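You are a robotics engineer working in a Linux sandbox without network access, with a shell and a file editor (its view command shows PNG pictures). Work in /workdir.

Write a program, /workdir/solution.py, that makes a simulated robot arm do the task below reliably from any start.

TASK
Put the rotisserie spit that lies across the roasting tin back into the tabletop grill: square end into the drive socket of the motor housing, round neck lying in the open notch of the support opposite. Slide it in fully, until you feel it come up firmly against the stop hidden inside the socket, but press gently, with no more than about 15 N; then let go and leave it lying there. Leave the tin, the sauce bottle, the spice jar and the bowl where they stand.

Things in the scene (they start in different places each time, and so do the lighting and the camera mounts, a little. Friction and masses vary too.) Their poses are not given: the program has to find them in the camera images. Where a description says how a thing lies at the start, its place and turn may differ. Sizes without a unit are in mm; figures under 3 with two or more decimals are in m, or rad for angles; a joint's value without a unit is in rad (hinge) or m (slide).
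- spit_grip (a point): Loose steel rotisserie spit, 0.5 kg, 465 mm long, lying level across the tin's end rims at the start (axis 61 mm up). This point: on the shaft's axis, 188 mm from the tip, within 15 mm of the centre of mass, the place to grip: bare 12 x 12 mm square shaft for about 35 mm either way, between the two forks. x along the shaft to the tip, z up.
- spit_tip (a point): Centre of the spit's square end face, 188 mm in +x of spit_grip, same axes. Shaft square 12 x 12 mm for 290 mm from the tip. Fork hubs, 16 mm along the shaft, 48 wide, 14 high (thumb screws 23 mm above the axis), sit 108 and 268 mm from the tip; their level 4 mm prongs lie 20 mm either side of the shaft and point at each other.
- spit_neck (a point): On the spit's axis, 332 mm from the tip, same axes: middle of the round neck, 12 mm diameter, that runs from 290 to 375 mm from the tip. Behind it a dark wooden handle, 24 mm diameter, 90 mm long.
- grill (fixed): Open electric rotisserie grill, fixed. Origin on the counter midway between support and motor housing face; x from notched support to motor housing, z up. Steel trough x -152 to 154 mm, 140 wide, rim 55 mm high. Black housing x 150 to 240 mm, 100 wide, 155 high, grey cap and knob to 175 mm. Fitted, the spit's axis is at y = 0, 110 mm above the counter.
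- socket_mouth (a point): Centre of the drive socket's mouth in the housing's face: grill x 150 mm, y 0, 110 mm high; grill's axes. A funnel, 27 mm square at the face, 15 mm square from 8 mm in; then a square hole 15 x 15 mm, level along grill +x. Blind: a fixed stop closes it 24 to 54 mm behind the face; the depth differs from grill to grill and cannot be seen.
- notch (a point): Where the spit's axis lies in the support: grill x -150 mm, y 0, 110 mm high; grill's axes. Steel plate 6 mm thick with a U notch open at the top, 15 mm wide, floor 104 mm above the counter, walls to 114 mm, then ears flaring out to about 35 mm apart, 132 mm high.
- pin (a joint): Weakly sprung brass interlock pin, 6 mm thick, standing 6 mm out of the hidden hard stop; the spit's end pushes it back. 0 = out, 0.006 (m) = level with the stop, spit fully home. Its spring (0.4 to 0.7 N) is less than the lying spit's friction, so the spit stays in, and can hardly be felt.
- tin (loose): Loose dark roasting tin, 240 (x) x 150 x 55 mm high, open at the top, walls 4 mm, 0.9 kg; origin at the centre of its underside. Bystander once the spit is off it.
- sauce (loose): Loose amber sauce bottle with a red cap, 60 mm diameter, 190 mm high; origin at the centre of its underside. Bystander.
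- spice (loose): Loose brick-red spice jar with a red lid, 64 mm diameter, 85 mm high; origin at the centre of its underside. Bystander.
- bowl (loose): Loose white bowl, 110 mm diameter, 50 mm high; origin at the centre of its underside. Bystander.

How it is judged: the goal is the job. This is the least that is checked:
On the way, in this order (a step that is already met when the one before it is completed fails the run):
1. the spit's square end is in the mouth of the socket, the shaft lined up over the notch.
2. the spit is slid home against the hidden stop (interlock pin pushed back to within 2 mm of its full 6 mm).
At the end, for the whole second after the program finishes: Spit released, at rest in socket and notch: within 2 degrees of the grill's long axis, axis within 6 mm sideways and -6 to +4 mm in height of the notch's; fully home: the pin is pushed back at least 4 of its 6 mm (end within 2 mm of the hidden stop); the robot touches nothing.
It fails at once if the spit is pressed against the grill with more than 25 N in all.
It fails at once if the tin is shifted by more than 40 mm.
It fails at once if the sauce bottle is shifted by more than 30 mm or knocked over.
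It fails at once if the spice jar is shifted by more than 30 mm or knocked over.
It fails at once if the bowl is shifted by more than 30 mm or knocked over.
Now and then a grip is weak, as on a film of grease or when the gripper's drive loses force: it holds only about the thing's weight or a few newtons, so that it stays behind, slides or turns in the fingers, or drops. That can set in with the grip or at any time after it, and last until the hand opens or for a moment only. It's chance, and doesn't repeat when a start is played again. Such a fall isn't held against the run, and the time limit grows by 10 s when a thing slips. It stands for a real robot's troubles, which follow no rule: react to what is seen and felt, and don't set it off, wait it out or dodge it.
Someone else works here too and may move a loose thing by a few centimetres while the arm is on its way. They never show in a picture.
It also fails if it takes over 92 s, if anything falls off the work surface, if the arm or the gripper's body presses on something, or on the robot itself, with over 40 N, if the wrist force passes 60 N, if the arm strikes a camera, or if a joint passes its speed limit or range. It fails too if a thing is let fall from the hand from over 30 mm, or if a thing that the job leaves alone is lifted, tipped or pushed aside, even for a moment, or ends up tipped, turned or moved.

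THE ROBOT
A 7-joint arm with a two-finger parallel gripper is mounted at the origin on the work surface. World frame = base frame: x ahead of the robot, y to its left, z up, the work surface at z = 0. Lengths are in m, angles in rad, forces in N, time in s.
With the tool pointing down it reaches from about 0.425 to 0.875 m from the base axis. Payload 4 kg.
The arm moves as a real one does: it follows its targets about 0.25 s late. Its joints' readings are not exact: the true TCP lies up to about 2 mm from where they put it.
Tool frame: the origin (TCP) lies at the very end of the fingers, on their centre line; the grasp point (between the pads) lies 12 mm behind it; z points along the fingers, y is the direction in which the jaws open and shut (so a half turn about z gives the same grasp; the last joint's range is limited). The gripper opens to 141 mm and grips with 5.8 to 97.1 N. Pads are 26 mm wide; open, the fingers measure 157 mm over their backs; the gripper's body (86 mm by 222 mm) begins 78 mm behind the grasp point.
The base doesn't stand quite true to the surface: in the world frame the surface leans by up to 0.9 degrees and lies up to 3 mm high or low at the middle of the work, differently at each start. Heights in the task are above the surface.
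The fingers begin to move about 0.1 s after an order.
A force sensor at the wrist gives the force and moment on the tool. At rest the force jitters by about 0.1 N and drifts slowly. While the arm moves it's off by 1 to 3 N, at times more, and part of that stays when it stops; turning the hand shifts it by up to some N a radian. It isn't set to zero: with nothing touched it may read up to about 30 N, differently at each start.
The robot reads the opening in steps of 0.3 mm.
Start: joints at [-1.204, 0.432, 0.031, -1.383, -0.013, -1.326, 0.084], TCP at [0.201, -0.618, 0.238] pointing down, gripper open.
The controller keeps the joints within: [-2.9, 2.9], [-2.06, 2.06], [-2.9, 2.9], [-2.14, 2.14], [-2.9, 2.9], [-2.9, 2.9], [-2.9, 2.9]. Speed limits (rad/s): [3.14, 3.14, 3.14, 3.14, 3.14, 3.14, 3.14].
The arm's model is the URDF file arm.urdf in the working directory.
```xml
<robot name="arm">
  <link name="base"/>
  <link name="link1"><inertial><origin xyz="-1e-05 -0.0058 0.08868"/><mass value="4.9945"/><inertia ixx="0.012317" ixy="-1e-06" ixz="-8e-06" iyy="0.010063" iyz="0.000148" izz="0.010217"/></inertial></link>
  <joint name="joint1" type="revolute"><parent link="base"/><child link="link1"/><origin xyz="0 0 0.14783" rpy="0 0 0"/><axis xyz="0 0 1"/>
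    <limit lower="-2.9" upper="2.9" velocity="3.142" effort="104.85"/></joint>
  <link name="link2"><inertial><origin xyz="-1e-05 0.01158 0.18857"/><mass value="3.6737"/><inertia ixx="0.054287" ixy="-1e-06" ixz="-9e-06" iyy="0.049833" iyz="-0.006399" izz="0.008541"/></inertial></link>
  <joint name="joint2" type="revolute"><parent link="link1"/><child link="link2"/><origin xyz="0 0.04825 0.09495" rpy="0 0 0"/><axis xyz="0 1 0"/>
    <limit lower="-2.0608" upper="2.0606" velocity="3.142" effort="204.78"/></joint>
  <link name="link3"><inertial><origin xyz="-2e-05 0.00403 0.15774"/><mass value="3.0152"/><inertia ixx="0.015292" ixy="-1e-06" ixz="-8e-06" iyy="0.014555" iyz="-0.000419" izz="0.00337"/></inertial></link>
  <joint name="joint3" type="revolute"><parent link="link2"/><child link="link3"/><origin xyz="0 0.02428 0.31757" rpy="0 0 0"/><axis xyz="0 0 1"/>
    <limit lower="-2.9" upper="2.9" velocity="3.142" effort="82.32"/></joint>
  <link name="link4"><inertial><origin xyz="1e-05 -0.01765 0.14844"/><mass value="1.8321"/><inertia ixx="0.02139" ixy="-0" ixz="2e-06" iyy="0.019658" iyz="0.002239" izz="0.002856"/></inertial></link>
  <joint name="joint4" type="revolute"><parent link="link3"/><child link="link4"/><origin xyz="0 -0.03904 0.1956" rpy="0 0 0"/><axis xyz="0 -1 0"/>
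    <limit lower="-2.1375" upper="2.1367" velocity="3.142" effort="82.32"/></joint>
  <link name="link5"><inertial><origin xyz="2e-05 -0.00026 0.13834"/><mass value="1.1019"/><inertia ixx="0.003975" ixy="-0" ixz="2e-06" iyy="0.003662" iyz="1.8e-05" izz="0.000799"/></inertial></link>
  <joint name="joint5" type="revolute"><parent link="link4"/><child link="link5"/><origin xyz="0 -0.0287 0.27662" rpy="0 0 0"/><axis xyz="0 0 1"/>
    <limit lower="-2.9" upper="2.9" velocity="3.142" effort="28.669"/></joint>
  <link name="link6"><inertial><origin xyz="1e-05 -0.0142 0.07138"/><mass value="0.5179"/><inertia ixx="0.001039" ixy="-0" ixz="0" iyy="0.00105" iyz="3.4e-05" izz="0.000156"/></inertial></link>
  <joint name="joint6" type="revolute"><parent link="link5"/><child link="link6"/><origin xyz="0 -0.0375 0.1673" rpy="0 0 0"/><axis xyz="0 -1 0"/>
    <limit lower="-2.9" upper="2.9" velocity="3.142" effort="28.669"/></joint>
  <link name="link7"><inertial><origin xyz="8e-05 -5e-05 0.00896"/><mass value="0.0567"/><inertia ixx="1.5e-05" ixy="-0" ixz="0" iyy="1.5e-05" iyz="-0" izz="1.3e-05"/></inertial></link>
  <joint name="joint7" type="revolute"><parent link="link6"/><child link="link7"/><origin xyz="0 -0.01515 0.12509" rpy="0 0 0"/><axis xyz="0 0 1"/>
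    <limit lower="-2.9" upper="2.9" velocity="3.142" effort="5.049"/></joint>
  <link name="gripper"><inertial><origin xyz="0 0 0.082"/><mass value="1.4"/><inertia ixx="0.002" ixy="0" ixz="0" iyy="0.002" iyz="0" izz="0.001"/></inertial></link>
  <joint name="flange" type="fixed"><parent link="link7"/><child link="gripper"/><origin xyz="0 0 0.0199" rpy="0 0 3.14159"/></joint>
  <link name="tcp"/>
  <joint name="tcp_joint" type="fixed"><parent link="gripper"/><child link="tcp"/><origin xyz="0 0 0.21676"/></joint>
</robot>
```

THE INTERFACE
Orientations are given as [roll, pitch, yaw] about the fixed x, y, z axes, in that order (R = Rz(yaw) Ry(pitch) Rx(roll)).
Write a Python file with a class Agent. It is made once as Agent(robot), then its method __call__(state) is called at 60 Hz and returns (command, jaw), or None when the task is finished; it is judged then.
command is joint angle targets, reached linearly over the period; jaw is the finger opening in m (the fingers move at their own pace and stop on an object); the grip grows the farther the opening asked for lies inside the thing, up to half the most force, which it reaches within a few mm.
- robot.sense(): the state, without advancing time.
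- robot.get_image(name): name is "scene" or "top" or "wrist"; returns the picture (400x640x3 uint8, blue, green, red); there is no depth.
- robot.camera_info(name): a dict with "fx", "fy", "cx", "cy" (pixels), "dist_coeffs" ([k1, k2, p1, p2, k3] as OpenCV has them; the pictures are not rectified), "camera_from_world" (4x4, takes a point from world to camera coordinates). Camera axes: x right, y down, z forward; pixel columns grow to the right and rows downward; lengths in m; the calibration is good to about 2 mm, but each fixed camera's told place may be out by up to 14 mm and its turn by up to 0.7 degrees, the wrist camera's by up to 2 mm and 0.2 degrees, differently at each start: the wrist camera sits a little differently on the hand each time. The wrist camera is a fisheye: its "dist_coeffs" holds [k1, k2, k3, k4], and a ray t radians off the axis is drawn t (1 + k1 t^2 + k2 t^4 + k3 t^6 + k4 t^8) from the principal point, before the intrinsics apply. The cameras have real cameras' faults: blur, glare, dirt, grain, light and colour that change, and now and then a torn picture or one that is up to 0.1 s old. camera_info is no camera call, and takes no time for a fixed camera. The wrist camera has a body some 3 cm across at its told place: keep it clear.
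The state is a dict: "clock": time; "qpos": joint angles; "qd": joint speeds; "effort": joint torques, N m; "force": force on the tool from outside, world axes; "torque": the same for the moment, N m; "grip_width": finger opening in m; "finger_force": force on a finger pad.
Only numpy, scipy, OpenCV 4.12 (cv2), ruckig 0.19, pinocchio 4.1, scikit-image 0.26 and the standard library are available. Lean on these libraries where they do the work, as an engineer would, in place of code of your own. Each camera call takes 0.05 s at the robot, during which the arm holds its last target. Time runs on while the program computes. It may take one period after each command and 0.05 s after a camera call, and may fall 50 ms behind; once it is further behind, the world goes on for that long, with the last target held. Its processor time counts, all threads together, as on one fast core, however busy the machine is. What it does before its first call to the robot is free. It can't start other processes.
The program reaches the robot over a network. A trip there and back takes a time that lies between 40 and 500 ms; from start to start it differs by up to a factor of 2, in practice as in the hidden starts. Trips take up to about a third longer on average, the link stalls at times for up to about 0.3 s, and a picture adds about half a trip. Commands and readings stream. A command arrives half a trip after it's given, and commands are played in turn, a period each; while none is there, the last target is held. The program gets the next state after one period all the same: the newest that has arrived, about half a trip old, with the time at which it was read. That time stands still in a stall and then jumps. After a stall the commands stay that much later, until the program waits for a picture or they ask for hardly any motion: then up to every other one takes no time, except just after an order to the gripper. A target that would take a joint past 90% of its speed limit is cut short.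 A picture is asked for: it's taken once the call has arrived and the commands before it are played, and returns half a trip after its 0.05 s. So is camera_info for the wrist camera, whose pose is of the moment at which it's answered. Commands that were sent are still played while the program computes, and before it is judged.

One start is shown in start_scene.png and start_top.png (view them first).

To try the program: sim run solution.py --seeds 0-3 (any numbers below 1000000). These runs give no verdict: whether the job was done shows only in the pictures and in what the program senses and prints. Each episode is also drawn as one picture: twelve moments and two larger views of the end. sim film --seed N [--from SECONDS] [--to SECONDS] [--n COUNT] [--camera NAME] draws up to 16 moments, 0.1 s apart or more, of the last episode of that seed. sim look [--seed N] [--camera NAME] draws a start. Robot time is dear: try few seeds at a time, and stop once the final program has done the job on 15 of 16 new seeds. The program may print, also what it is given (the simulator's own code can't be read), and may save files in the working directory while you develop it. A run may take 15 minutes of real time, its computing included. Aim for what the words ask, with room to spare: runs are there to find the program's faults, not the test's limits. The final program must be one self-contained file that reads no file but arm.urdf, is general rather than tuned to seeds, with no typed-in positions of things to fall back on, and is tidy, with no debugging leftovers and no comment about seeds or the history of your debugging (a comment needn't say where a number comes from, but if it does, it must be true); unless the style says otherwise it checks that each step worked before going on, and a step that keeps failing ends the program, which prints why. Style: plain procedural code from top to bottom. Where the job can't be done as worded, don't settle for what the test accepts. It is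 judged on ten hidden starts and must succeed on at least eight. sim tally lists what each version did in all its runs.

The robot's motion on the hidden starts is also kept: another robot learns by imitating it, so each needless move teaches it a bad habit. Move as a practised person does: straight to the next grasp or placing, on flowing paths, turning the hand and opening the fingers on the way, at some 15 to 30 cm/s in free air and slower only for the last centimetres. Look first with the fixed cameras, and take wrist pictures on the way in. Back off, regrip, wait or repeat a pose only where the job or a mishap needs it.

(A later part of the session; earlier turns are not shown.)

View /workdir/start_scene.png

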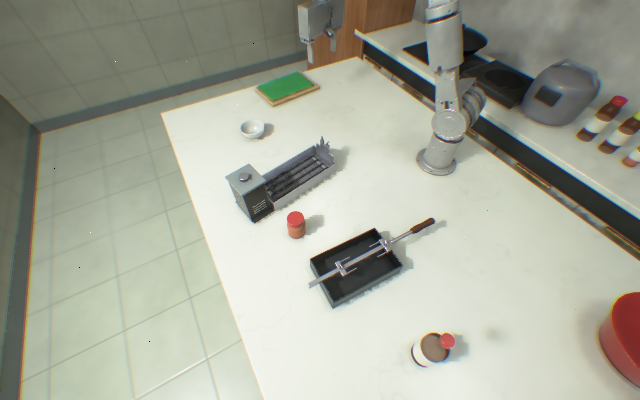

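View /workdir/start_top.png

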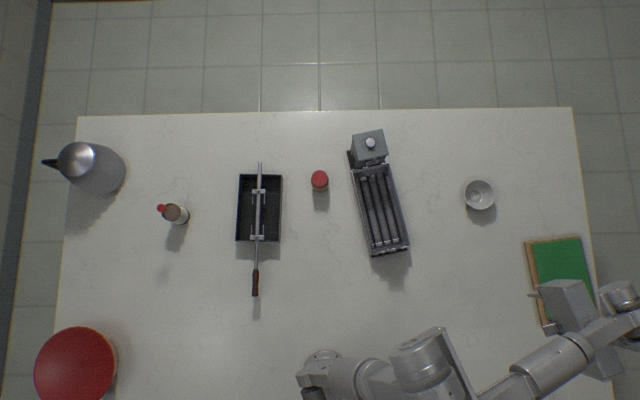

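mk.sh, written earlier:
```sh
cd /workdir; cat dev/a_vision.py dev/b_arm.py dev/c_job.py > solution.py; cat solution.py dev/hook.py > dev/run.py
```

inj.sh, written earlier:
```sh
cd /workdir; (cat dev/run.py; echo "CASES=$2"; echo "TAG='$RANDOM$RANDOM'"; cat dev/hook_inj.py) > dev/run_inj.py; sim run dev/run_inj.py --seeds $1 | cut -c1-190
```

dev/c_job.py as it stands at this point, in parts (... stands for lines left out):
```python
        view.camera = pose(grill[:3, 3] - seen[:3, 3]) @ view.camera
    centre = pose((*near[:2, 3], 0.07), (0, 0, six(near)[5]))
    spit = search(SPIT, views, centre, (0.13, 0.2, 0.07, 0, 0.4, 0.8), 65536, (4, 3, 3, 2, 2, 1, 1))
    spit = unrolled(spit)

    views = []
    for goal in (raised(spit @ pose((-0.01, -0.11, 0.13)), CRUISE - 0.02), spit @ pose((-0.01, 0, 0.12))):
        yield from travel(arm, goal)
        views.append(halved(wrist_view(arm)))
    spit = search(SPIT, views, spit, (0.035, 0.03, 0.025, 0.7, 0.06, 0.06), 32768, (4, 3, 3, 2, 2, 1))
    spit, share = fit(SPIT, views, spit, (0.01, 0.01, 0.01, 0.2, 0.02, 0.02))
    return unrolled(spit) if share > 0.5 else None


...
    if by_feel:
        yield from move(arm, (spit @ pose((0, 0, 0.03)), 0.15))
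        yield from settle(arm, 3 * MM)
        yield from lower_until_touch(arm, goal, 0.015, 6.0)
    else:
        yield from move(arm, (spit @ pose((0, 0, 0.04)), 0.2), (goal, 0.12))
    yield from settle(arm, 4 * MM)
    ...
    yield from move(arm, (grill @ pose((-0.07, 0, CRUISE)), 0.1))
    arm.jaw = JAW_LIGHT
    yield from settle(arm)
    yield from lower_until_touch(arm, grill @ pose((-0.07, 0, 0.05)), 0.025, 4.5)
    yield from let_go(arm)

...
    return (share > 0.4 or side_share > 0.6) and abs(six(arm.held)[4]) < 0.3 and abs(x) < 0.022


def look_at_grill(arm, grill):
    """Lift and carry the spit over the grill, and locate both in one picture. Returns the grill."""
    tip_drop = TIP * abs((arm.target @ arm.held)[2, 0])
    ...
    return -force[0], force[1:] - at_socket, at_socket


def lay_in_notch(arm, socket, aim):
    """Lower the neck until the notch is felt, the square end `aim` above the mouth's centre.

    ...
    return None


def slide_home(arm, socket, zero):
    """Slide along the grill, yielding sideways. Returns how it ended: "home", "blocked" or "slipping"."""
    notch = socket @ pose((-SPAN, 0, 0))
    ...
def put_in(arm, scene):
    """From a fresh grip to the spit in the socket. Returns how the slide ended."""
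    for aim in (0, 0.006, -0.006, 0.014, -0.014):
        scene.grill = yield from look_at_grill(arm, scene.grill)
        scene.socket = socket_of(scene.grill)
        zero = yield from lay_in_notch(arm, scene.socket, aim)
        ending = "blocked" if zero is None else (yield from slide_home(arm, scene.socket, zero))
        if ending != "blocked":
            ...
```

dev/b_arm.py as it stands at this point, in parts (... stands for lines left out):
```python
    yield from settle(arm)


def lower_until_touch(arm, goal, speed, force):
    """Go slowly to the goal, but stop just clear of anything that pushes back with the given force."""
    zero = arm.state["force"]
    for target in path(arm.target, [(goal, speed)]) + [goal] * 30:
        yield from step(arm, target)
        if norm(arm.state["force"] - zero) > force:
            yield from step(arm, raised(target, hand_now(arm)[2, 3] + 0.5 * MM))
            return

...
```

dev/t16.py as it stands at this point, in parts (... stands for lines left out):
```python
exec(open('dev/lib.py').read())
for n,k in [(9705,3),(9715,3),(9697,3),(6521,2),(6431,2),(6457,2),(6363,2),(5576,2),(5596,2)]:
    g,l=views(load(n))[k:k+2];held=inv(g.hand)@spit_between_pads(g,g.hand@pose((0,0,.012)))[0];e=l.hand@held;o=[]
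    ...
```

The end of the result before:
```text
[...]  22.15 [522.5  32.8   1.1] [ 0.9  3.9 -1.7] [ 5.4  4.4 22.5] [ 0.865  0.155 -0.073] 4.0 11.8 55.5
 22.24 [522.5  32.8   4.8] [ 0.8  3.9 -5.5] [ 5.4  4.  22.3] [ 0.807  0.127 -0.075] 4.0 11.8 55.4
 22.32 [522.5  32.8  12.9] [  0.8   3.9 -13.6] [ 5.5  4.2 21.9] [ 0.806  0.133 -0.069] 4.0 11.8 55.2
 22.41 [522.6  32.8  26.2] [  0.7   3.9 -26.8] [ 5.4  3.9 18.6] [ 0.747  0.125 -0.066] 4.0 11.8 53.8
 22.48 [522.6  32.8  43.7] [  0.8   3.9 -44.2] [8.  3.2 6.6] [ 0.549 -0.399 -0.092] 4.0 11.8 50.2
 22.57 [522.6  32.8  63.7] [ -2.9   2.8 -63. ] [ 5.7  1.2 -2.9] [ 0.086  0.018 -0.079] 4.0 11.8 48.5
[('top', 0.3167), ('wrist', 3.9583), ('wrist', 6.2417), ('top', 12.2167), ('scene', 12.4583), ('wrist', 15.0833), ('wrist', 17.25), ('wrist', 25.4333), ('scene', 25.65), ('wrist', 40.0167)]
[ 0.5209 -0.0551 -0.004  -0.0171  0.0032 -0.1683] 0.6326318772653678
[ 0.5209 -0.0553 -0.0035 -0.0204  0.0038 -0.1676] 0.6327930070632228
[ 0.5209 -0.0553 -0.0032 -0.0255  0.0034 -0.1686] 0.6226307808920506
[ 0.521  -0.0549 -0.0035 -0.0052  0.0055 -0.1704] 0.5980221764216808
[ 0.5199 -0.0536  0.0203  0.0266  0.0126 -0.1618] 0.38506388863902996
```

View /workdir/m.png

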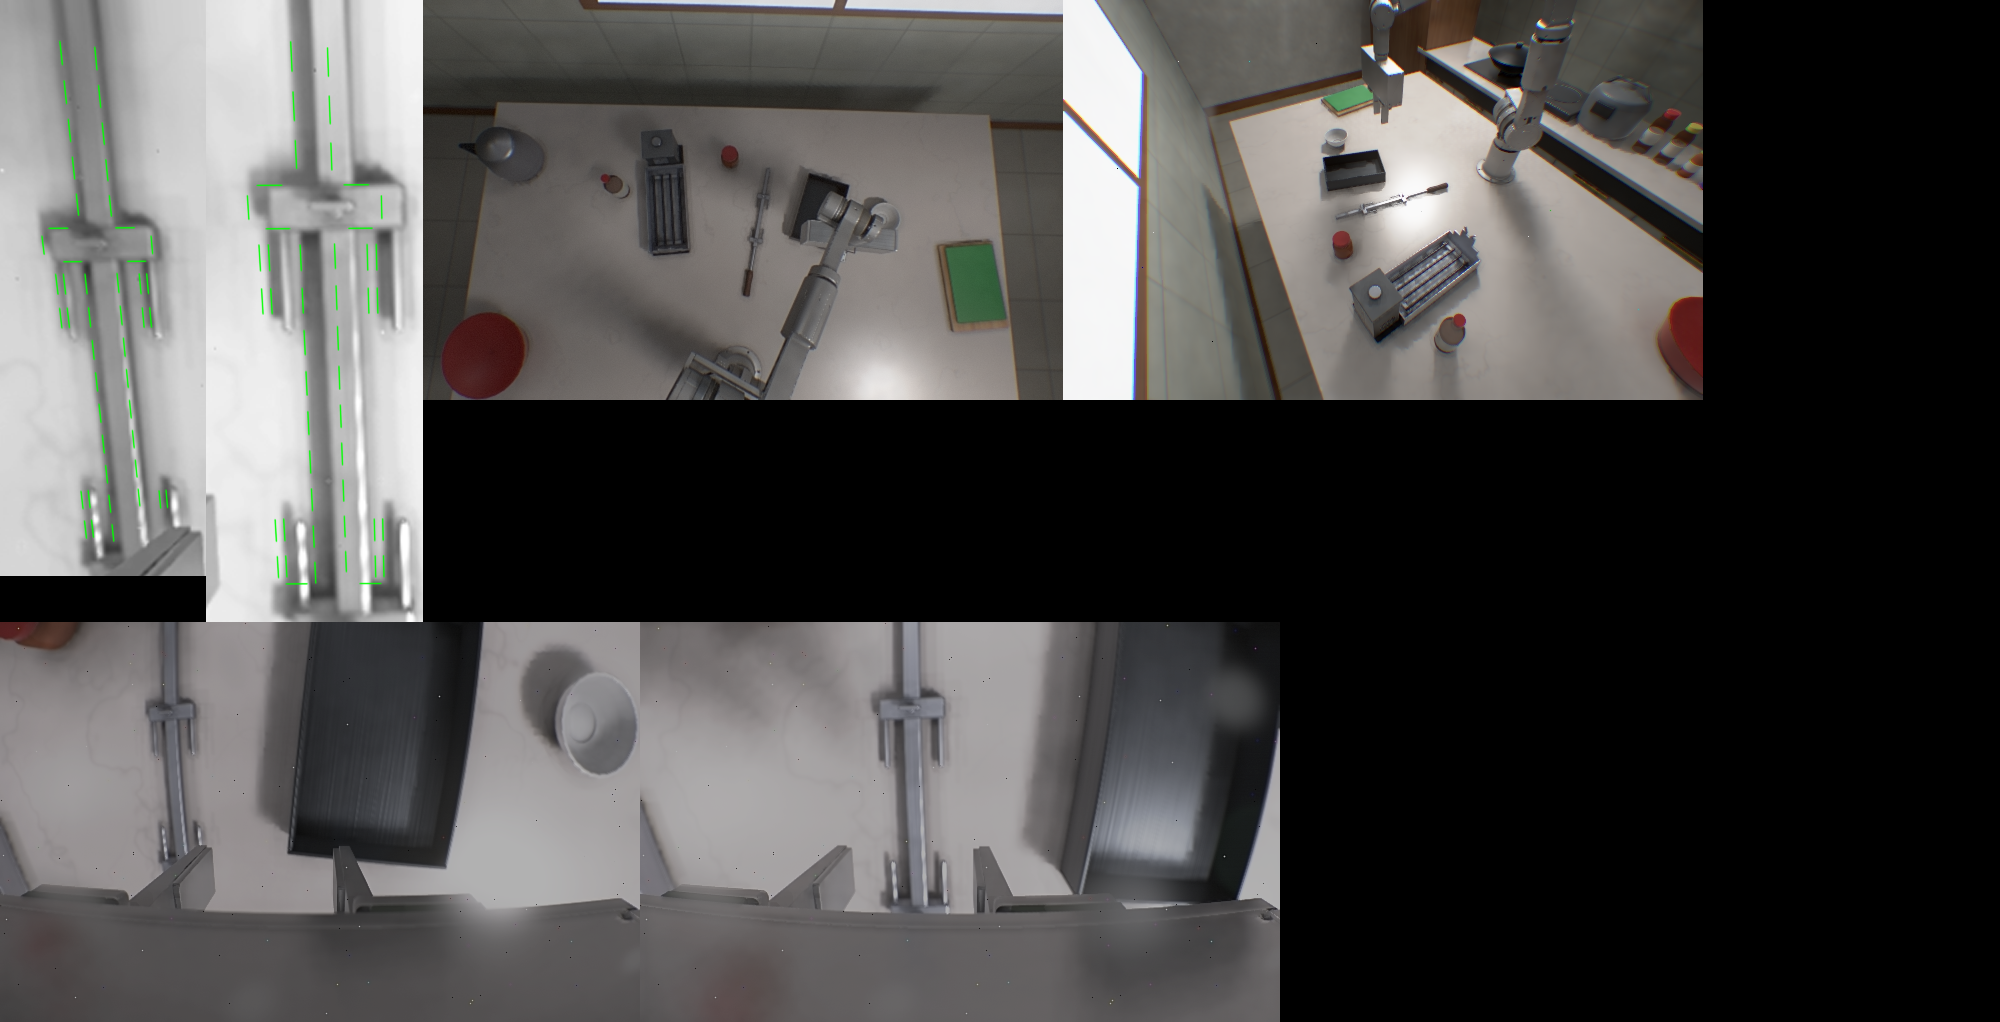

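```bash
cd /workdir; python - <<'E'
s=open('dev/c_job.py').read()
s=s.replace("""    spit = unrolled(spit)

    views = []""","""    spit = raised(unrolled(spit), 0.03)     # searching no lower keeps the fit off the spit's shadow

    views = []""")
s=s.replace("return unrolled(spit) if share > 0.5 else None","return raised(unrolled(spit), 0.008) if share > 0.45 else None")
s=s.replace("""        yield from lower_until_touch(arm, goal, 0.015, 6.0)
""","""        yield from lower_until_touch(arm, 3.5, (raised(goal, 0.008), 0.02), (raised(goal, -0.001), 0.006))
""").replace("lower_until_touch(arm, grill @ pose((-0.07, 0, 0.05)), 0.025, 4.5)","lower_until_touch(arm, 4.5, (grill @ pose((-0.07, 0, 0.05)), 0.025))")
open('dev/c_job.py','w').write(s)
s=open('dev/b_arm.py').read()
s=s.replace('''def lower_until_touch(arm, goal, speed, force):
    """Go slowly to the goal, but stop just clear of anything that pushes back with the given force."""''','''def lower_until_touch(arm, force, *legs):
    """Go down along the legs, but stop and ease off if something pushes back with the given force."""''').replace("path(arm.target, [(goal, speed)]) + [goal] * 30","path(arm.target, legs) + [legs[-1][0]] * 20").replace("+ 0.5 * MM))","+ 2 * MM))")
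open('dev/b_arm.py','w').write(s)
E
sh dev/mk.sh; python -c "
exec(open('dev/lib.py').read())
V=views(load(2318));vs=[halved(v) for v in V[5:7]]
for dy in (-.01,0,.01):
  s=search(SPIT,vs,pose([0.5206,-0.0546+dy,.03],[0,0.02,-0.1672]),(0.035, 0.03, 0.025, 0.7, 0.06, 0.06), 32768, (4, 3, 3, 2, 2, 1));print(six(s));s,q=fit(SPIT,vs,s,(.01,.01,.01,.2,.02,.02));print(six(s),q)
"; bash dev/inj.sh 10,12,13,14 "[('slide_home',3.0,6.5,.0124),('lay_in_notch',0.05,0.4,.016),('look_at_grill',1.2,0.3,.01245),('look_at_grill',1.0,0.4,.016)]" | grep -v roughly
```

```text
[ 0.5211 -0.0652  0.005  -0.2651 -0.0257 -0.1688]
[ 0.5195 -0.0647  0.0076 -0.0968 -0.0153 -0.1693] 0.7253500101444649
[ 0.5206 -0.0654  0.005  -0.1193  0.0174 -0.1532]
[ 0.5186 -0.0648  0.009  -0.0683  0.0175 -0.1612] 0.7117612995256586
[ 0.5209 -0.065   0.0049 -0.1128 -0.04   -0.1694]
[ 0.5196 -0.0646  0.0069 -0.0908 -0.028  -0.1712] 0.7087221703497988
seed 10: ran (47.59 s, 1.53 s of it while the program computed)
  peaks (forces smoothed over 0.04 s; joint_speed as a share of its limit): {'wrist_N': 13.42, 'joint_speed': 0.32}
  printed:
    /workdir/data/run_217375498.pkl
    CASE ('look_at_grill', 1.0, 0.4, 0.016)
        spit_on_tin 0.98 [ 0.5071 -0.2753  0.0515 -0.     -0.      0.2034] rel [ 3.3 -1.2 -9.5 -0.  -0.  -3.3] cpu 0.14
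      approach_tin 0.0-4.4 
        spit_between_pads 0.76 [ 0.5062 -0.2719  0.0514 -0.0029 -0.0039  0.2002] rel [-0.2  5.1  0.   0.  -0.  -1.2] cpu 0.02
      grip 4.4-7.3 
    INJECT 8.3
    Gripping afresh: the spit slipped out of the fingers.
      approach_fallen 9.2-18.6 [ 0.5078 -0.2508  0.0643  0.     -0.0021  0.1571]
      grip 18.6-23.9 
        spit_from_side 0.83 [ 0.5195  0.2202  0.2482 -0.0001 -0.3284 -0.1445] rel [-2.8  0.  -7.4  0.   1.3 -0. ] cpu 0.11
        spit_in_hand 0.77 [ 0.5249  0.2195  0.2433  0.0003 -0.3283 -0.1458] rel [  0.7   0.1 -13.8   0.    0.1  -0.1] cpu 0.04
        grill_from_close 0.85 [ 0.5516  0.1904 -0.0012  0.0034  0.004  -0.1408] rel [-0.8  0.1 -1.3  3.4  4.1  3.6] cpu 0.25
      look_at_grill 23.9-28.2 (array([0.0001, 0.0051, 0.003 , 0.    , 0.0013, 0.    ]), False)
      lay_in_notch 28.2-33.6 [ -11.1    1.    -2.3 -311.1    0.6   -2.3]
      slide_home 33.6-42.9 ('home', array([  48.3,    1. ,   -3.7, -251.7,    0.9,   -3. ]), 'peak push/notch/socket/sum', array([ 9.9,  8. ,  4.1, 16.1]))
      let_go 42.9-45.8 
        spit_in_grill 0.81 [ 0.5609  0.1891  0.1087  0.0001  0.     -0.1484] rel [-1.5  0.4 -0.1  0.1  0.  -7.6] cpu 0.04
    The spit is home, 48 mm deep in the socket.
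seed 12: ran (58.59 s, 1.75 s of it while the program computed)
  peaks (forces smoothed over 0.04 s; joint_speed as a share of its limit): {'wrist_N': 10.33, 'joint_speed': 0.35}
  printed:
    /workdir/data/run_217375467.pkl
    CASE ('look_at_grill', 1.2, 0.3, 0.01245)
        spit_on_tin 0.96 [ 0.4874  0.2844  0.059  -0.     -0.     -0.2893] rel [-0.6 -9.2 -1.9 -0.  -0.  -0.7] cpu 0.13
      approach_tin 0.0-5.8 
        spit_between_pads 0.91 [ 0.4879  0.2847  0.059  -0.003   0.0016 -0.2914] rel [ 0.5  1.6  0.  -0.  -0.  -1.7] cpu 0.03
      grip 5.8-8.1 
    INJECT 9.2583
    Gripping afresh: the spit slipped out of the fingers.
      approach_fallen 9.9-18.9 [ 0.473   0.1263  0.013   0.     -0.0418 -0.5418]
      grip 18.9-25.0 
        spit_from_side 0.89 [ 0.5189 -0.2353  0.2519  0.0003 -0.2905 -0.1475] rel [ 0.8 -0.  -5.  -0.  39.6  0. ] cpu 0.14
        spit_in_hand 0.80 [ 0.5184 -0.2352  0.2547  0.0008 -0.2905 -0.1493] rel [ 1.3 -0.1 -2.1 -0.   0.  -0. ] cpu 0.04
        grill_from_close 0.82 [ 0.5507 -0.2689  0.0016 -0.0002 -0.0069 -0.1295] rel [  1.7 -10.1   1.6  -0.4  -6.8  12.6] cpu 0.23
      look_at_grill 25.0-29.3 (array([0.001 , 0.0016, 0.0099, 0.    , 0.0396, 0.    ]), False)
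      lay_in_notch 29.3-34.0 [ -11.    -0.     1.2 -311.     0.     1.2]
      slide_home 34.0-37.8 ('blocked', array([   7.5,   -0.3,    2. , -292.5,   -0.3,    3.1]), 'peak push/notch/socket/sum', array([ 8.9,  8.3,  5.5, 19.1]))
    The square end missed the socket; looking again.
        spit_from_side 0.83 [ 0.5179 -0.243   0.2528 -0.0001 -0.2959 -0.1299] rel [-0.8 -0.  -3.2 -0.   1.3  0. ] cpu 0.11
        spit_in_hand 0.76 [ 0.5206 -0.2433  0.2501  0.0005 -0.2959 -0.1316] rel [ 1.   0.  -6.6  0.  -0.   0.1] cpu 0.04
        grill_from_close 0.80 [ 0.55   -0.2683  0.0029 -0.0002 -0.0051 -0.1294] rel [-0.8  0.5  1.3  0.   1.8  0.1] cpu 0.25
      look_at_grill 39.2-41.6 (array([0.0018, 0.0016, 0.0033, 0.    , 0.0409, 0.    ]), False)
      lay_in_notch 41.6-47.2 [ -11.    -0.1   -0.8 -311.    -0.1   -6.8]
      slide_home 47.2-54.3 ('home', array([  32.7,   -0.5,   -2.4, -267.3,   -1.8,   -6.2]), 'peak push/notch/socket/sum', array([ 8.8,  7. ,  2. , 14.7]))
      let_go 54.3-56.9 
        spit_in_grill 0.92 [ 0.5431 -0.2672  0.1129 -0.0001 -0.     -0.1298] rel [-1.1  0.2 -0.  -0.1 -0.  -0.4] cpu 0.04
    The spit is home, 33 mm deep in the socket.
seed 13: ran (64.75 s, 1.83 s of it while the program computed)
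  peaks (forces smoothed over 0.04 s; joint_speed as a share of its limit): {'wrist_N': 12.24, 'joint_speed': 0.29}
  printed:
    /workdir/data/run_217375456.pkl
    CASE ('slide_home', 3.0, 6.5, 0.0124)
        spit_on_tin 0.95 [ 0.5775  0.2031  0.0554  0.     -0.     -0.2297] rel [-14.3 -16.7  -5.6  -0.   -0.   -5.5] cpu 0.13
      approach_tin 0.0-5.7 
        spit_between_pads 0.70 [ 0.5782  0.2047  0.0554 -0.0001 -0.0001 -0.2381] rel [ 0.4  1.9  0.   0.  -0.  -8.6] cpu 0.02
      grip 5.7-8.4 
        spit_from_side 0.88 [ 0.4976 -0.223   0.2659  0.0003 -0.3249 -0.1017] rel [-7.2  0.  12.3 -0.   5.7 -0. ] cpu 0.12
        spit_in_hand 0.66 [ 0.5124 -0.2246  0.2494  0.0032 -0.3306 -0.1108] rel [ 1.5 -0.1 -8.1  0.  -0.   0. ] cpu 0.04
        grill_from_close 0.85 [ 0.5225 -0.2574 -0.001   0.0022 -0.0004 -0.0996] rel [-18.1  -9.9  -1.1   2.1  -0.3   1.9] cpu 0.25
      look_at_grill 8.4-12.8 (array([ 0.0018,  0.0019,  0.0038,  0.    , -0.    ,  0.    ]), False)
      lay_in_notch 12.8-19.9 [ -11.    -0.2  -14.3 -311.    -0.1  -14.3]
    INJECT 22.8917
    Gripping afresh: the spit slipped out of the fingers.
      approach_fallen 30.0-39.8 [ 0.4928 -0.2552  0.0788  0.      0.2702 -0.0941]
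      grip 39.8-45.1 
        spit_from_side 0.85 [ 0.4902 -0.2326  0.2496  0.0023 -0.2019 -0.0998] rel [ -0.7  -0.   -5.9  -0.  128.3  -0. ] cpu 0.14
        spit_in_hand 0.83 [ 0.4995 -0.2336  0.2423  0.0041 -0.2018 -0.1086] rel [  7.8  -0.1 -15.    0.    0.   -0. ] cpu 0.04
        grill_from_close 0.90 [ 0.5225 -0.2571 -0.0004  0.0041 -0.0013 -0.0994] rel [-0.   0.2  0.6  1.9 -0.9  0.2] cpu 0.24
      look_at_grill 45.1-48.1 (array([0.0059, 0.0019, 0.003 , 0.    , 0.1283, 0.    ]), False)
      lay_in_notch 48.1-52.6 [ -11.    -0.2    2.4 -311.    -0.     2.4]
      slide_home 52.6-60.2 ('home', array([  37.9,   -0.9,    0.6, -262.1,   -0.3,    2.5]), 'peak push/notch/socket/sum', array([ 9.4,  7.7,  3.8, 17.7]))
      let_go 60.2-62.9 
        spit_in_grill 0.90 [ 0.5219 -0.2577  0.1095  0.      0.     -0.1009] rel [-0.2 -0.2 -0.1  0.   0.  -1.6] cpu 0.05
    The spit is home, 38 mm deep in the socket.
seed 14: ran (67.13 s, 4.98 s of it while the program computed)
  peaks (forces smoothed over 0.04 s; joint_speed as a share of its limit): {'wrist_N': 6.12, 'joint_speed': 0.25}
  printed:
    /workdir/data/run_217375458.pkl
    CASE ('lay_in_notch', 0.05, 0.4, 0.016)
        spit_on_tin 0.95 [ 0.5713  0.1871  0.0589 -0.     -0.      0.1931] rel [ -4.4 -12.   -2.1  -0.   -0.  -11.7] cpu 0.13
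      approach_tin 0.0-6.3 
        spit_between_pads 0.90 [ 0.5712  0.1875  0.0589 -0.0005 -0.0001  0.191 ] rel [ 0.   0.9 -0.   0.  -0.  -1.1] cpu 0.03
      grip 6.3-9.0 
        spit_from_side 0.89 [ 0.4931 -0.2005  0.2433 -0.     -0.3346  0.1461] rel [ -6.3  -0.  -11.5  -0.   -4.3  -0. ] cpu 0.12
        spit_in_hand 0.79 [ 0.4966 -0.2     0.2555  0.0004 -0.3303  0.145 ] rel [ 1.  -0.1 -1.1 -0.  -0.   0. ] cpu 0.04
        grill_from_close 0.89 [ 0.5276 -0.2266 -0.0006  0.0001 -0.0042  0.1426] rel [ -8.  -10.4  -0.6   0.1  -4.1  -4.5] cpu 0.23
      look_at_grill 9.0-13.4 (array([-0.    ,  0.0009,  0.0118,  0.    , -0.    ,  0.    ]), True)
    INJECT 14.0833
    Gripping afresh: the spit slipped out of the fingers.
      approach_fallen 14.9-25.0 None
    The spit wasn't found; looking again.
      approach_fallen 25.0-35.0 None
    The spit wasn't found; looking again.
      approach_fallen 35.0-45.3 None
    The spit wasn't found; looking again.
      approach_fallen 45.3-55.3 None
    The spit wasn't found; looking again.
      approach_fallen 55.3-65.4 None
    The spit wasn't found; looking again.
    Giving up: the spit kept getting away.
seed 10 drawn, picture: /workdir/pics/film_19_10.png
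seed 12 drawn, picture: /workdir/pics/film_19_12.png
seed 13 drawn, picture: /workdir/pics/film_19_13.png
seed 14 drawn, picture: /workdir/pics/film_19_14.png
4 run
```

View /workdir/pics/film_19_14.png

```bash
cd /workdir; python -c "
exec(open('dev/lib.py').read())
R=load(5456);table(R,7.5,9.6,6);table(R,17,30.3,15)
R4=load(5458);R0=load(5498)
z=lambda a:cv2.resize(a[60:330,150:500],None,fx=1.8,fy=1.8)
tile([R['pics'][k][1] for k in (2,3)]+[z(R['pics'][5][1])]+[z(R4['pics'][k][1]) for k in (5,6)]+[R4['pics'][k][1] for k in (7,8)]+[R0['pics'][k][1] for k in (2,7)],1920)"
```

View /workdir/m.png

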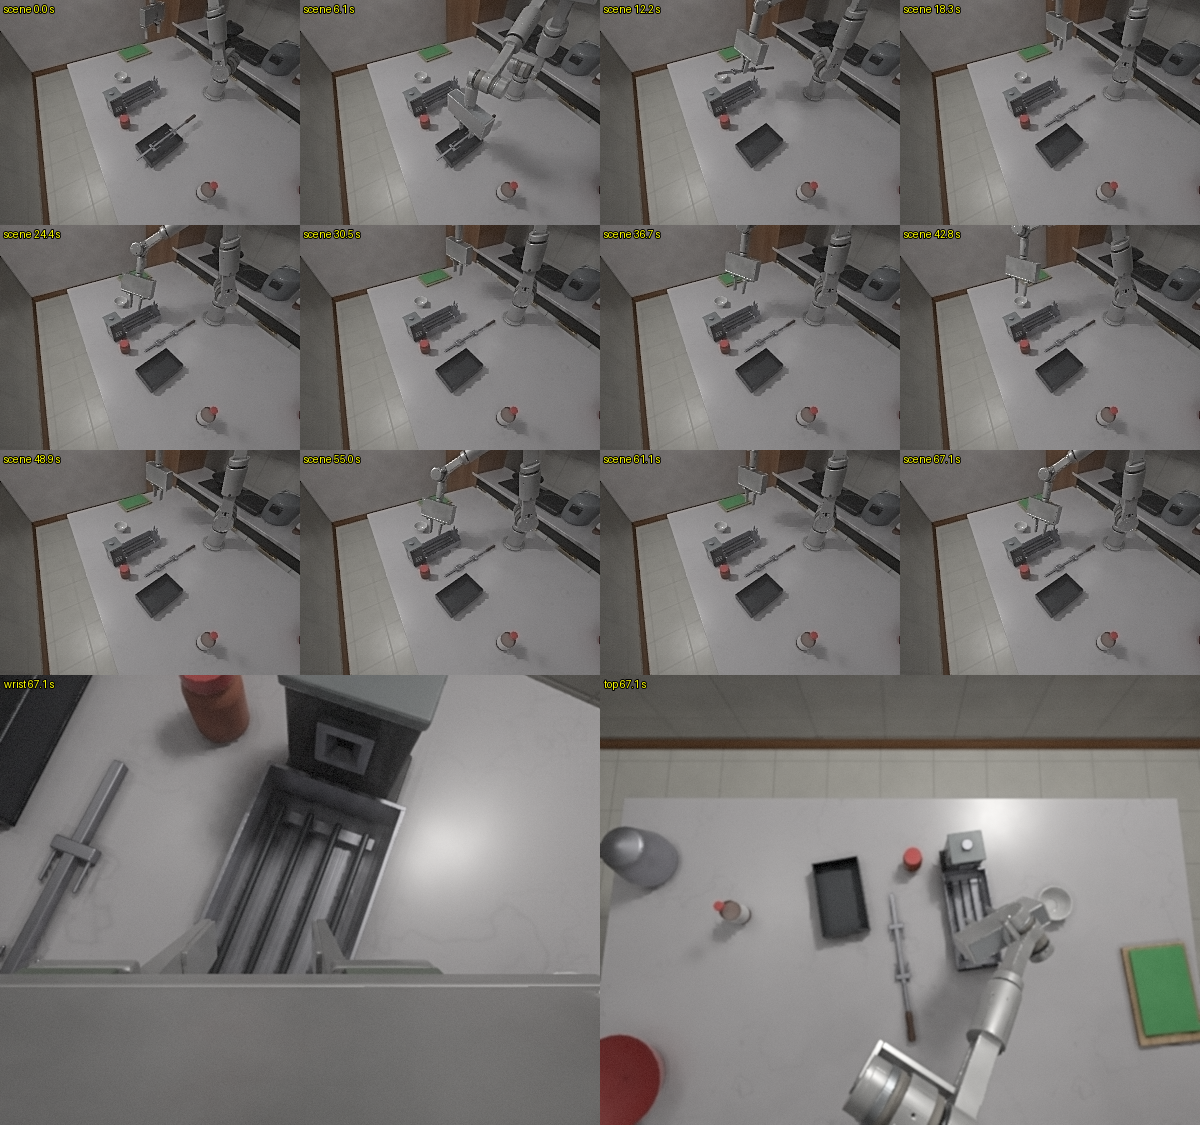

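```text
  7.53 [516.1 329.3  43.4] [-0.   0.   2.2] [-1.5  6.2  3. ] [ 0.021  0.084 -0.194] 4.0 39.9 0.0
  7.66 [516.1 329.3  43.4] [0.1 0.1 0.9] [-1.2  6.4  2.9] [ 0.022  0.081 -0.177] 4.0 39.9 0.0
  7.74 [516.1 329.3  43.4] [0.1 0.1 0.6] [-1.3  6.5  3. ] [ 0.021  0.084 -0.188] 4.0 39.9 0.0
  7.84 [516.1 329.3  43.4] [0.1 0.1 0.3] [-1.2  6.8  2.7] [ 0.026  0.074 -0.2  ] 4.0 32.4 0.0
  7.95 [516.1 329.3  43.4] [0.  0.1 0.2] [-1.2  6.6  2.6] [ 0.019  0.08  -0.192] 4.0 17.6 0.0
  8.42 [516.1 329.3  43.4] [ 0.1 -0.1  0.1] [-1.1  6.2  2.8] [-0.049  0.007 -0.185] 4.0 11.5 48.5
  8.52 [516.1 329.3  43.9] [ 0.1 -0.1 -0.4] [-1.   6.3  2.9] [-0.049  0.006 -0.191] 4.0 11.5 48.5
  8.60 [516.1 329.3  47.2] [ 0.1 -0.1 -3.7] [-1.3  6.   3.1] [-0.083  0.053 -0.183] 4.0 11.5 48.6
  8.71 [516.1 329.3  56.4] [  0.1  -0.1 -12.9] [-1.4  6.   3.3] [-0.078  0.054 -0.176] 4.0 11.5 48.6
  8.81 [516.1 329.3  72.8] [  0.1  -0.1 -29.4] [-1.2  6.1  3. ] [-0.078  0.064 -0.18 ] 4.0 11.5 48.5
  8.91 [516.1 329.3  95. ] [  0.1  -0.1 -51.5] [-1.1  6.2  3. ] [-0.038 -0.001 -0.189] 4.0 11.5 48.5
  8.99 [516.1 329.2 119.6] [ -0.   -0.1 -76. ] [ 1.1  7.3 -2.2] [ 0.201 -0.297 -0.179] 4.0 11.5 48.6
  9.10 [516.5 326.6 143. ] [ -4.5  -0.9 -93.9] [-4.2  4.1 -2. ] [-0.244  0.462 -0.199] 4.0 11.5 48.5
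  9.20 [518.2 314.7 160.5] [ -3.4  10.8 -98.8] [-1.5  6.5 -3. ] [ 0.025  0.046 -0.2  ] 4.0 11.5 48.6
  9.32 [521.6 290.7 170.4] [ -1.9  33.7 -87.9] [-1.   6.5 -2.2] [ 0.074 -0.031 -0.195] 4.0 11.5 48.6
  9.42 [525.4 260.  176.1] [ -3.1  60.4 -72.9] [-1.6  7.4 -1.7] [ 0.061  0.077 -0.192] 4.0 11.5 48.6
  9.52 [528.9 228.2 181.2] [ -3.5  86.2 -56.6] [-0.9  7.  -1. ] [ 0.14   0.069 -0.196] 4.0 11.5 48.6
 17.07 [ 494.6 -206.3  106.8] [-0.1 -0.2  3.7] [-0.1  6.6 -1.6] [ 0.037  0.067 -0.199] 4.0 11.5 48.6
 17.32 [ 494.6 -206.3  105. ] [ 0.  -0.   3.7] [-0.2  6.6 -1.5] [ 0.02   0.07  -0.196] 4.0 11.5 48.6
 17.57 [ 494.6 -206.2  103.3] [0.  0.  3.7] [-0.2  6.6 -1. ] [ 0.035  0.074 -0.185] 4.0 11.5 48.6
 17.82 [ 494.6 -206.3  101.5] [ 0.  -0.   3.7] [-0.5  6.2 -1.4] [ 0.027  0.069 -0.191] 4.0 11.5 48.6
 18.06 [ 494.6 -206.3   99.8] [ 0.  -0.   3.8] [-0.1  6.4 -1.1] [ 0.024  0.075 -0.197] 4.0 11.5 48.6
 18.32 [ 494.6 -206.3   98. ] [0.  0.  3.7] [-0.4  6.6 -1.4] [ 0.027  0.077 -0.191] 4.0 11.5 48.6
 18.56 [ 494.6 -206.3   96.3] [ 0.  -0.   3.9] [-0.2  6.3 -1.4] [ 0.026  0.063 -0.187] 4.0 11.5 48.6
 18.82 [ 494.6 -206.3   94.5] [ 0.  -0.   3.9] [-0.3  6.4 -1.4] [ 0.031  0.067 -0.19 ] 4.0 11.5 48.6
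 19.07 [ 494.6 -206.3   92.8] [0.  0.  3.9] [-0.1  6.3 -1.3] [ 0.018  0.072 -0.179] 4.0 11.5 48.6
 19.30 [ 494.6 -206.3   91. ] [ 0.  -0.   4.1] [-0.3  6.5 -1.2] [ 0.032  0.062 -0.187] 4.0 11.5 48.6
 19.57 [ 494.6 -206.3   89.3] [0.  0.  3.9] [-0.1  6.3 -1.5] [ 0.038  0.068 -0.194] 4.0 11.5 48.6
 19.82 [ 494.6 -206.3   87.5] [0.  0.  3.9] [-0.1  6.6 -1.4] [ 0.025  0.073 -0.189] 4.0 11.5 48.6
 20.06 [ 496.1 -206.3   91.1] [-1.4 -0.1 -0.9] [-0.6  6.7  2.6] [ 0.085  0.497 -0.218] 4.0 11.5 48.6
 20.31 [ 498.2 -206.3   91.5] [-3.5 -0.1 -2.6] [-0.5  6.8  5.2] [ 0.106  0.821 -0.224] 4.0 11.5 48.5
 20.55 [ 499.8 -206.2   91.9] [-5.1  0.1 -2.8] [0.5 6.2 4.4] [ 0.012  0.546 -0.181] 4.0 11.5 48.5
 20.79 [ 500.9 -206.2   92.1] [-4.5  0.1 -1.7] [-0.6  6.2  0. ] [ 0.03   0.276 -0.18 ] 4.0 11.5 48.6
 21.07 [ 502.9 -206.3   92. ] [-3.8  0.  -0.6] [-0.2  6.6 -1.5] [ 0.028  0.052 -0.187] 4.0 11.5 48.6
 21.32 [ 504.8 -206.3   91.9] [-4.2  0.1 -0. ] [-0.1  6.7 -1.5] [ 0.022  0.071 -0.191] 4.0 11.5 48.6
 21.51 [ 506.5 -206.3   91.8] [-4.5  0.1  0.2] [-0.2  6.4 -1.6] [ 0.024  0.056 -0.19 ] 4.0 11.5 48.6
 21.81 [ 507.9 -206.3   91.7] [-3.6  0.1  0.2] [-0.1  6.3 -1.5] [ 0.028  0.068 -0.192] 4.0 11.5 48.6
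 22.07 [ 509.9 -206.3   91.6] [-4.3  0.2  0.2] [-0.3  6.5 -1.5] [ 0.033  0.07  -0.189] 4.0 11.5 48.6
 22.31 [ 511.4 -206.3   91.5] [-4.6  0.2  0.2] [-0.2  6.6 -1.4] [ 0.029  0.063 -0.186] 4.0 11.5 48.6
 22.57 [ 512.9 -206.3   91.5] [-4.4  0.2  0.2] [-0.3  6.5 -1.4] [ 0.031  0.072 -0.191] 4.0 11.5 48.6
 22.81 [ 514.6 -206.3   91.4] [-4.4  0.2  0.2] [-0.3  6.4 -1.6] [ 0.028  0.062 -0.198] 4.0 11.5 48.6
 23.07 [ 516.2 -206.3   91.3] [-4.4  0.2  0.2] [ 0.   6.8 -1.8] [ 0.027  0.071 -0.193] 4.0 11.5 48.6
 23.32 [ 517.6 -206.3   91.2] [-4.3  0.2  0.2] [-0.4  6.3 -1.8] [ 0.033  0.065 -0.187] 4.0 11.5 48.6
 23.57 [ 519.4 -206.3   91.2] [-3.5 -0.4  1. ] [-0.1  6.5  2.6] [ 0.015  0.043 -0.191] 4.0 12.3 0.0
 23.71 [ 521.3 -206.3   91.4] [-4.8 -0.2  0.6] [-0.2  6.2  2.7] [ 0.021  0.082 -0.184] 4.0 12.3 0.0
 24.07 [ 522.7 -206.3   91.6] [-4.6  0.  -0.3] [-0.2  6.4  2.4] [ 0.03   0.061 -0.192] 4.0 12.3 0.0
 24.32 [ 524.3 -206.3   91.7] [-4.3  0.  -0.4] [-0.3  6.3  2.7] [ 0.031  0.062 -0.179] 4.0 12.3 0.0
 24.53 [ 526.  -206.3   91.9] [-4.6 -0.  -0.5] [-0.2  6.3  2.4] [ 0.024  0.071 -0.188] 4.0 12.3 0.0
 24.81 [ 527.6 -206.3   92.1] [-4.6 -0.1 -0.5] [-0.3  6.2  2.5] [ 0.02   0.063 -0.179] 4.0 12.3 0.0
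 25.07 [ 529.1 -206.3   92.2] [-4.5 -0.3 -0.4] [-0.3  6.4  2.5] [ 0.029  0.068 -0.194] 4.0 12.3 0.0
 25.32 [ 530.7 -206.3   92.4] [-4.5 -0.1 -0.5] [-0.3  6.3  2.7] [ 0.019  0.074 -0.19 ] 4.0 12.3 0.0
 25.55 [ 532.4 -206.3   92.6] [-4.6 -0.1 -0.5] [-0.2  6.3  2.4] [ 0.028  0.079 -0.184] 4.0 12.3 0.0
 25.82 [ 534.  -206.3   92.8] [-4.6 -0.1 -0.5] [-0.2  6.4  2.6] [ 0.015  0.087 -0.188] 4.0 12.3 0.0
 26.07 [ 535.5 -206.3   92.9] [-4.5 -0.1 -0.5] [-0.4  6.3  2.7] [ 0.017  0.085 -0.195] 4.0 12.3 0.0
 26.31 [ 537.2 -206.3   93.1] [-4.6 -0.1 -0.5] [-0.2  6.5  2.8] [ 0.016  0.078 -0.186] 4.0 12.3 0.0
 26.54 [ 538.8 -206.3   93.3] [-4.7 -0.1 -0.5] [-0.   6.4  2.5] [ 0.019  0.086 -0.184] 4.0 12.3 0.0
 26.81 [ 540.4 -206.3   93.5] [-4.6 -0.1 -0.5] [-0.5  6.5  2.4] [ 0.017  0.082 -0.188] 4.0 12.3 0.0
 27.07 [ 541.8 -206.3   93.6] [-4.4 -0.1 -0.5] [-0.3  6.6  2.7] [ 0.017  0.079 -0.19 ] 4.0 12.3 0.0
 27.30 [ 543.6 -206.3   93.8] [-4.6 -0.1 -0.5] [-0.2  6.4  2.4] [ 0.03   0.088 -0.189] 4.0 12.3 0.0
 27.57 [ 545.2 -206.3   94. ] [-4.6 -0.1 -0.5] [-0.3  6.5  2.7] [ 0.026  0.089 -0.196] 4.0 12.3 0.0
 27.82 [ 546.8 -206.3   94.2] [-4.6 -0.1 -0.5] [-0.3  6.5  2.7] [ 0.019  0.095 -0.196] 4.0 12.3 0.0
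 28.06 [ 548.4 -206.3   94.3] [-4.6 -0.1 -0.5] [-0.1  6.6  2.6] [ 0.023  0.092 -0.181] 4.0 12.3 0.0
 28.32 [ 550.1 -206.3   94.5] [-4.6 -0.1 -0.5] [-0.2  6.3  2.8] [ 0.036  0.094 -0.19 ] 4.0 12.3 0.0
 28.53 [ 551.7 -206.3   94.7] [-4.8 -0.1 -0.5] [-0.7  6.5  2.8] [ 0.029  0.091 -0.18 ] 4.0 12.3 0.0
 28.82 [ 553.3 -206.3   94.9] [-4.6 -0.1 -0.5] [-0.5  6.2  2.3] [ 0.025  0.093 -0.184] 4.0 12.3 0.0
 29.07 [ 555.  -206.3   95. ] [-4.6 -0.1 -0.5] [-0.3  6.3  2.8] [ 0.018  0.094 -0.189] 4.0 12.3 0.0
 29.28 [ 556.6 -206.3   95.2] [-4.8 -0.1 -0.5] [-0.2  6.4  2.4] [ 0.025  0.087 -0.184] 4.0 12.3 0.0
 29.57 [ 558.2 -206.3   95.3] [-4.5  0.1 -0.5] [-0.1  6.4  2.5] [ 0.032  0.078 -0.186] 4.0 12.3 0.0
 29.80 [ 560.  -206.3   95.5] [-4.7  0.2 -0.5] [-0.5  6.4  2.5] [ 0.022  0.094 -0.192] 4.0 12.3 0.0
 30.05 [ 561.3 -206.3   95.6] [-4.4  0.1 -0.4] [-0.4  6.2  2.6] [ 0.03   0.106 -0.188] 60.0 5.5 0.0
```

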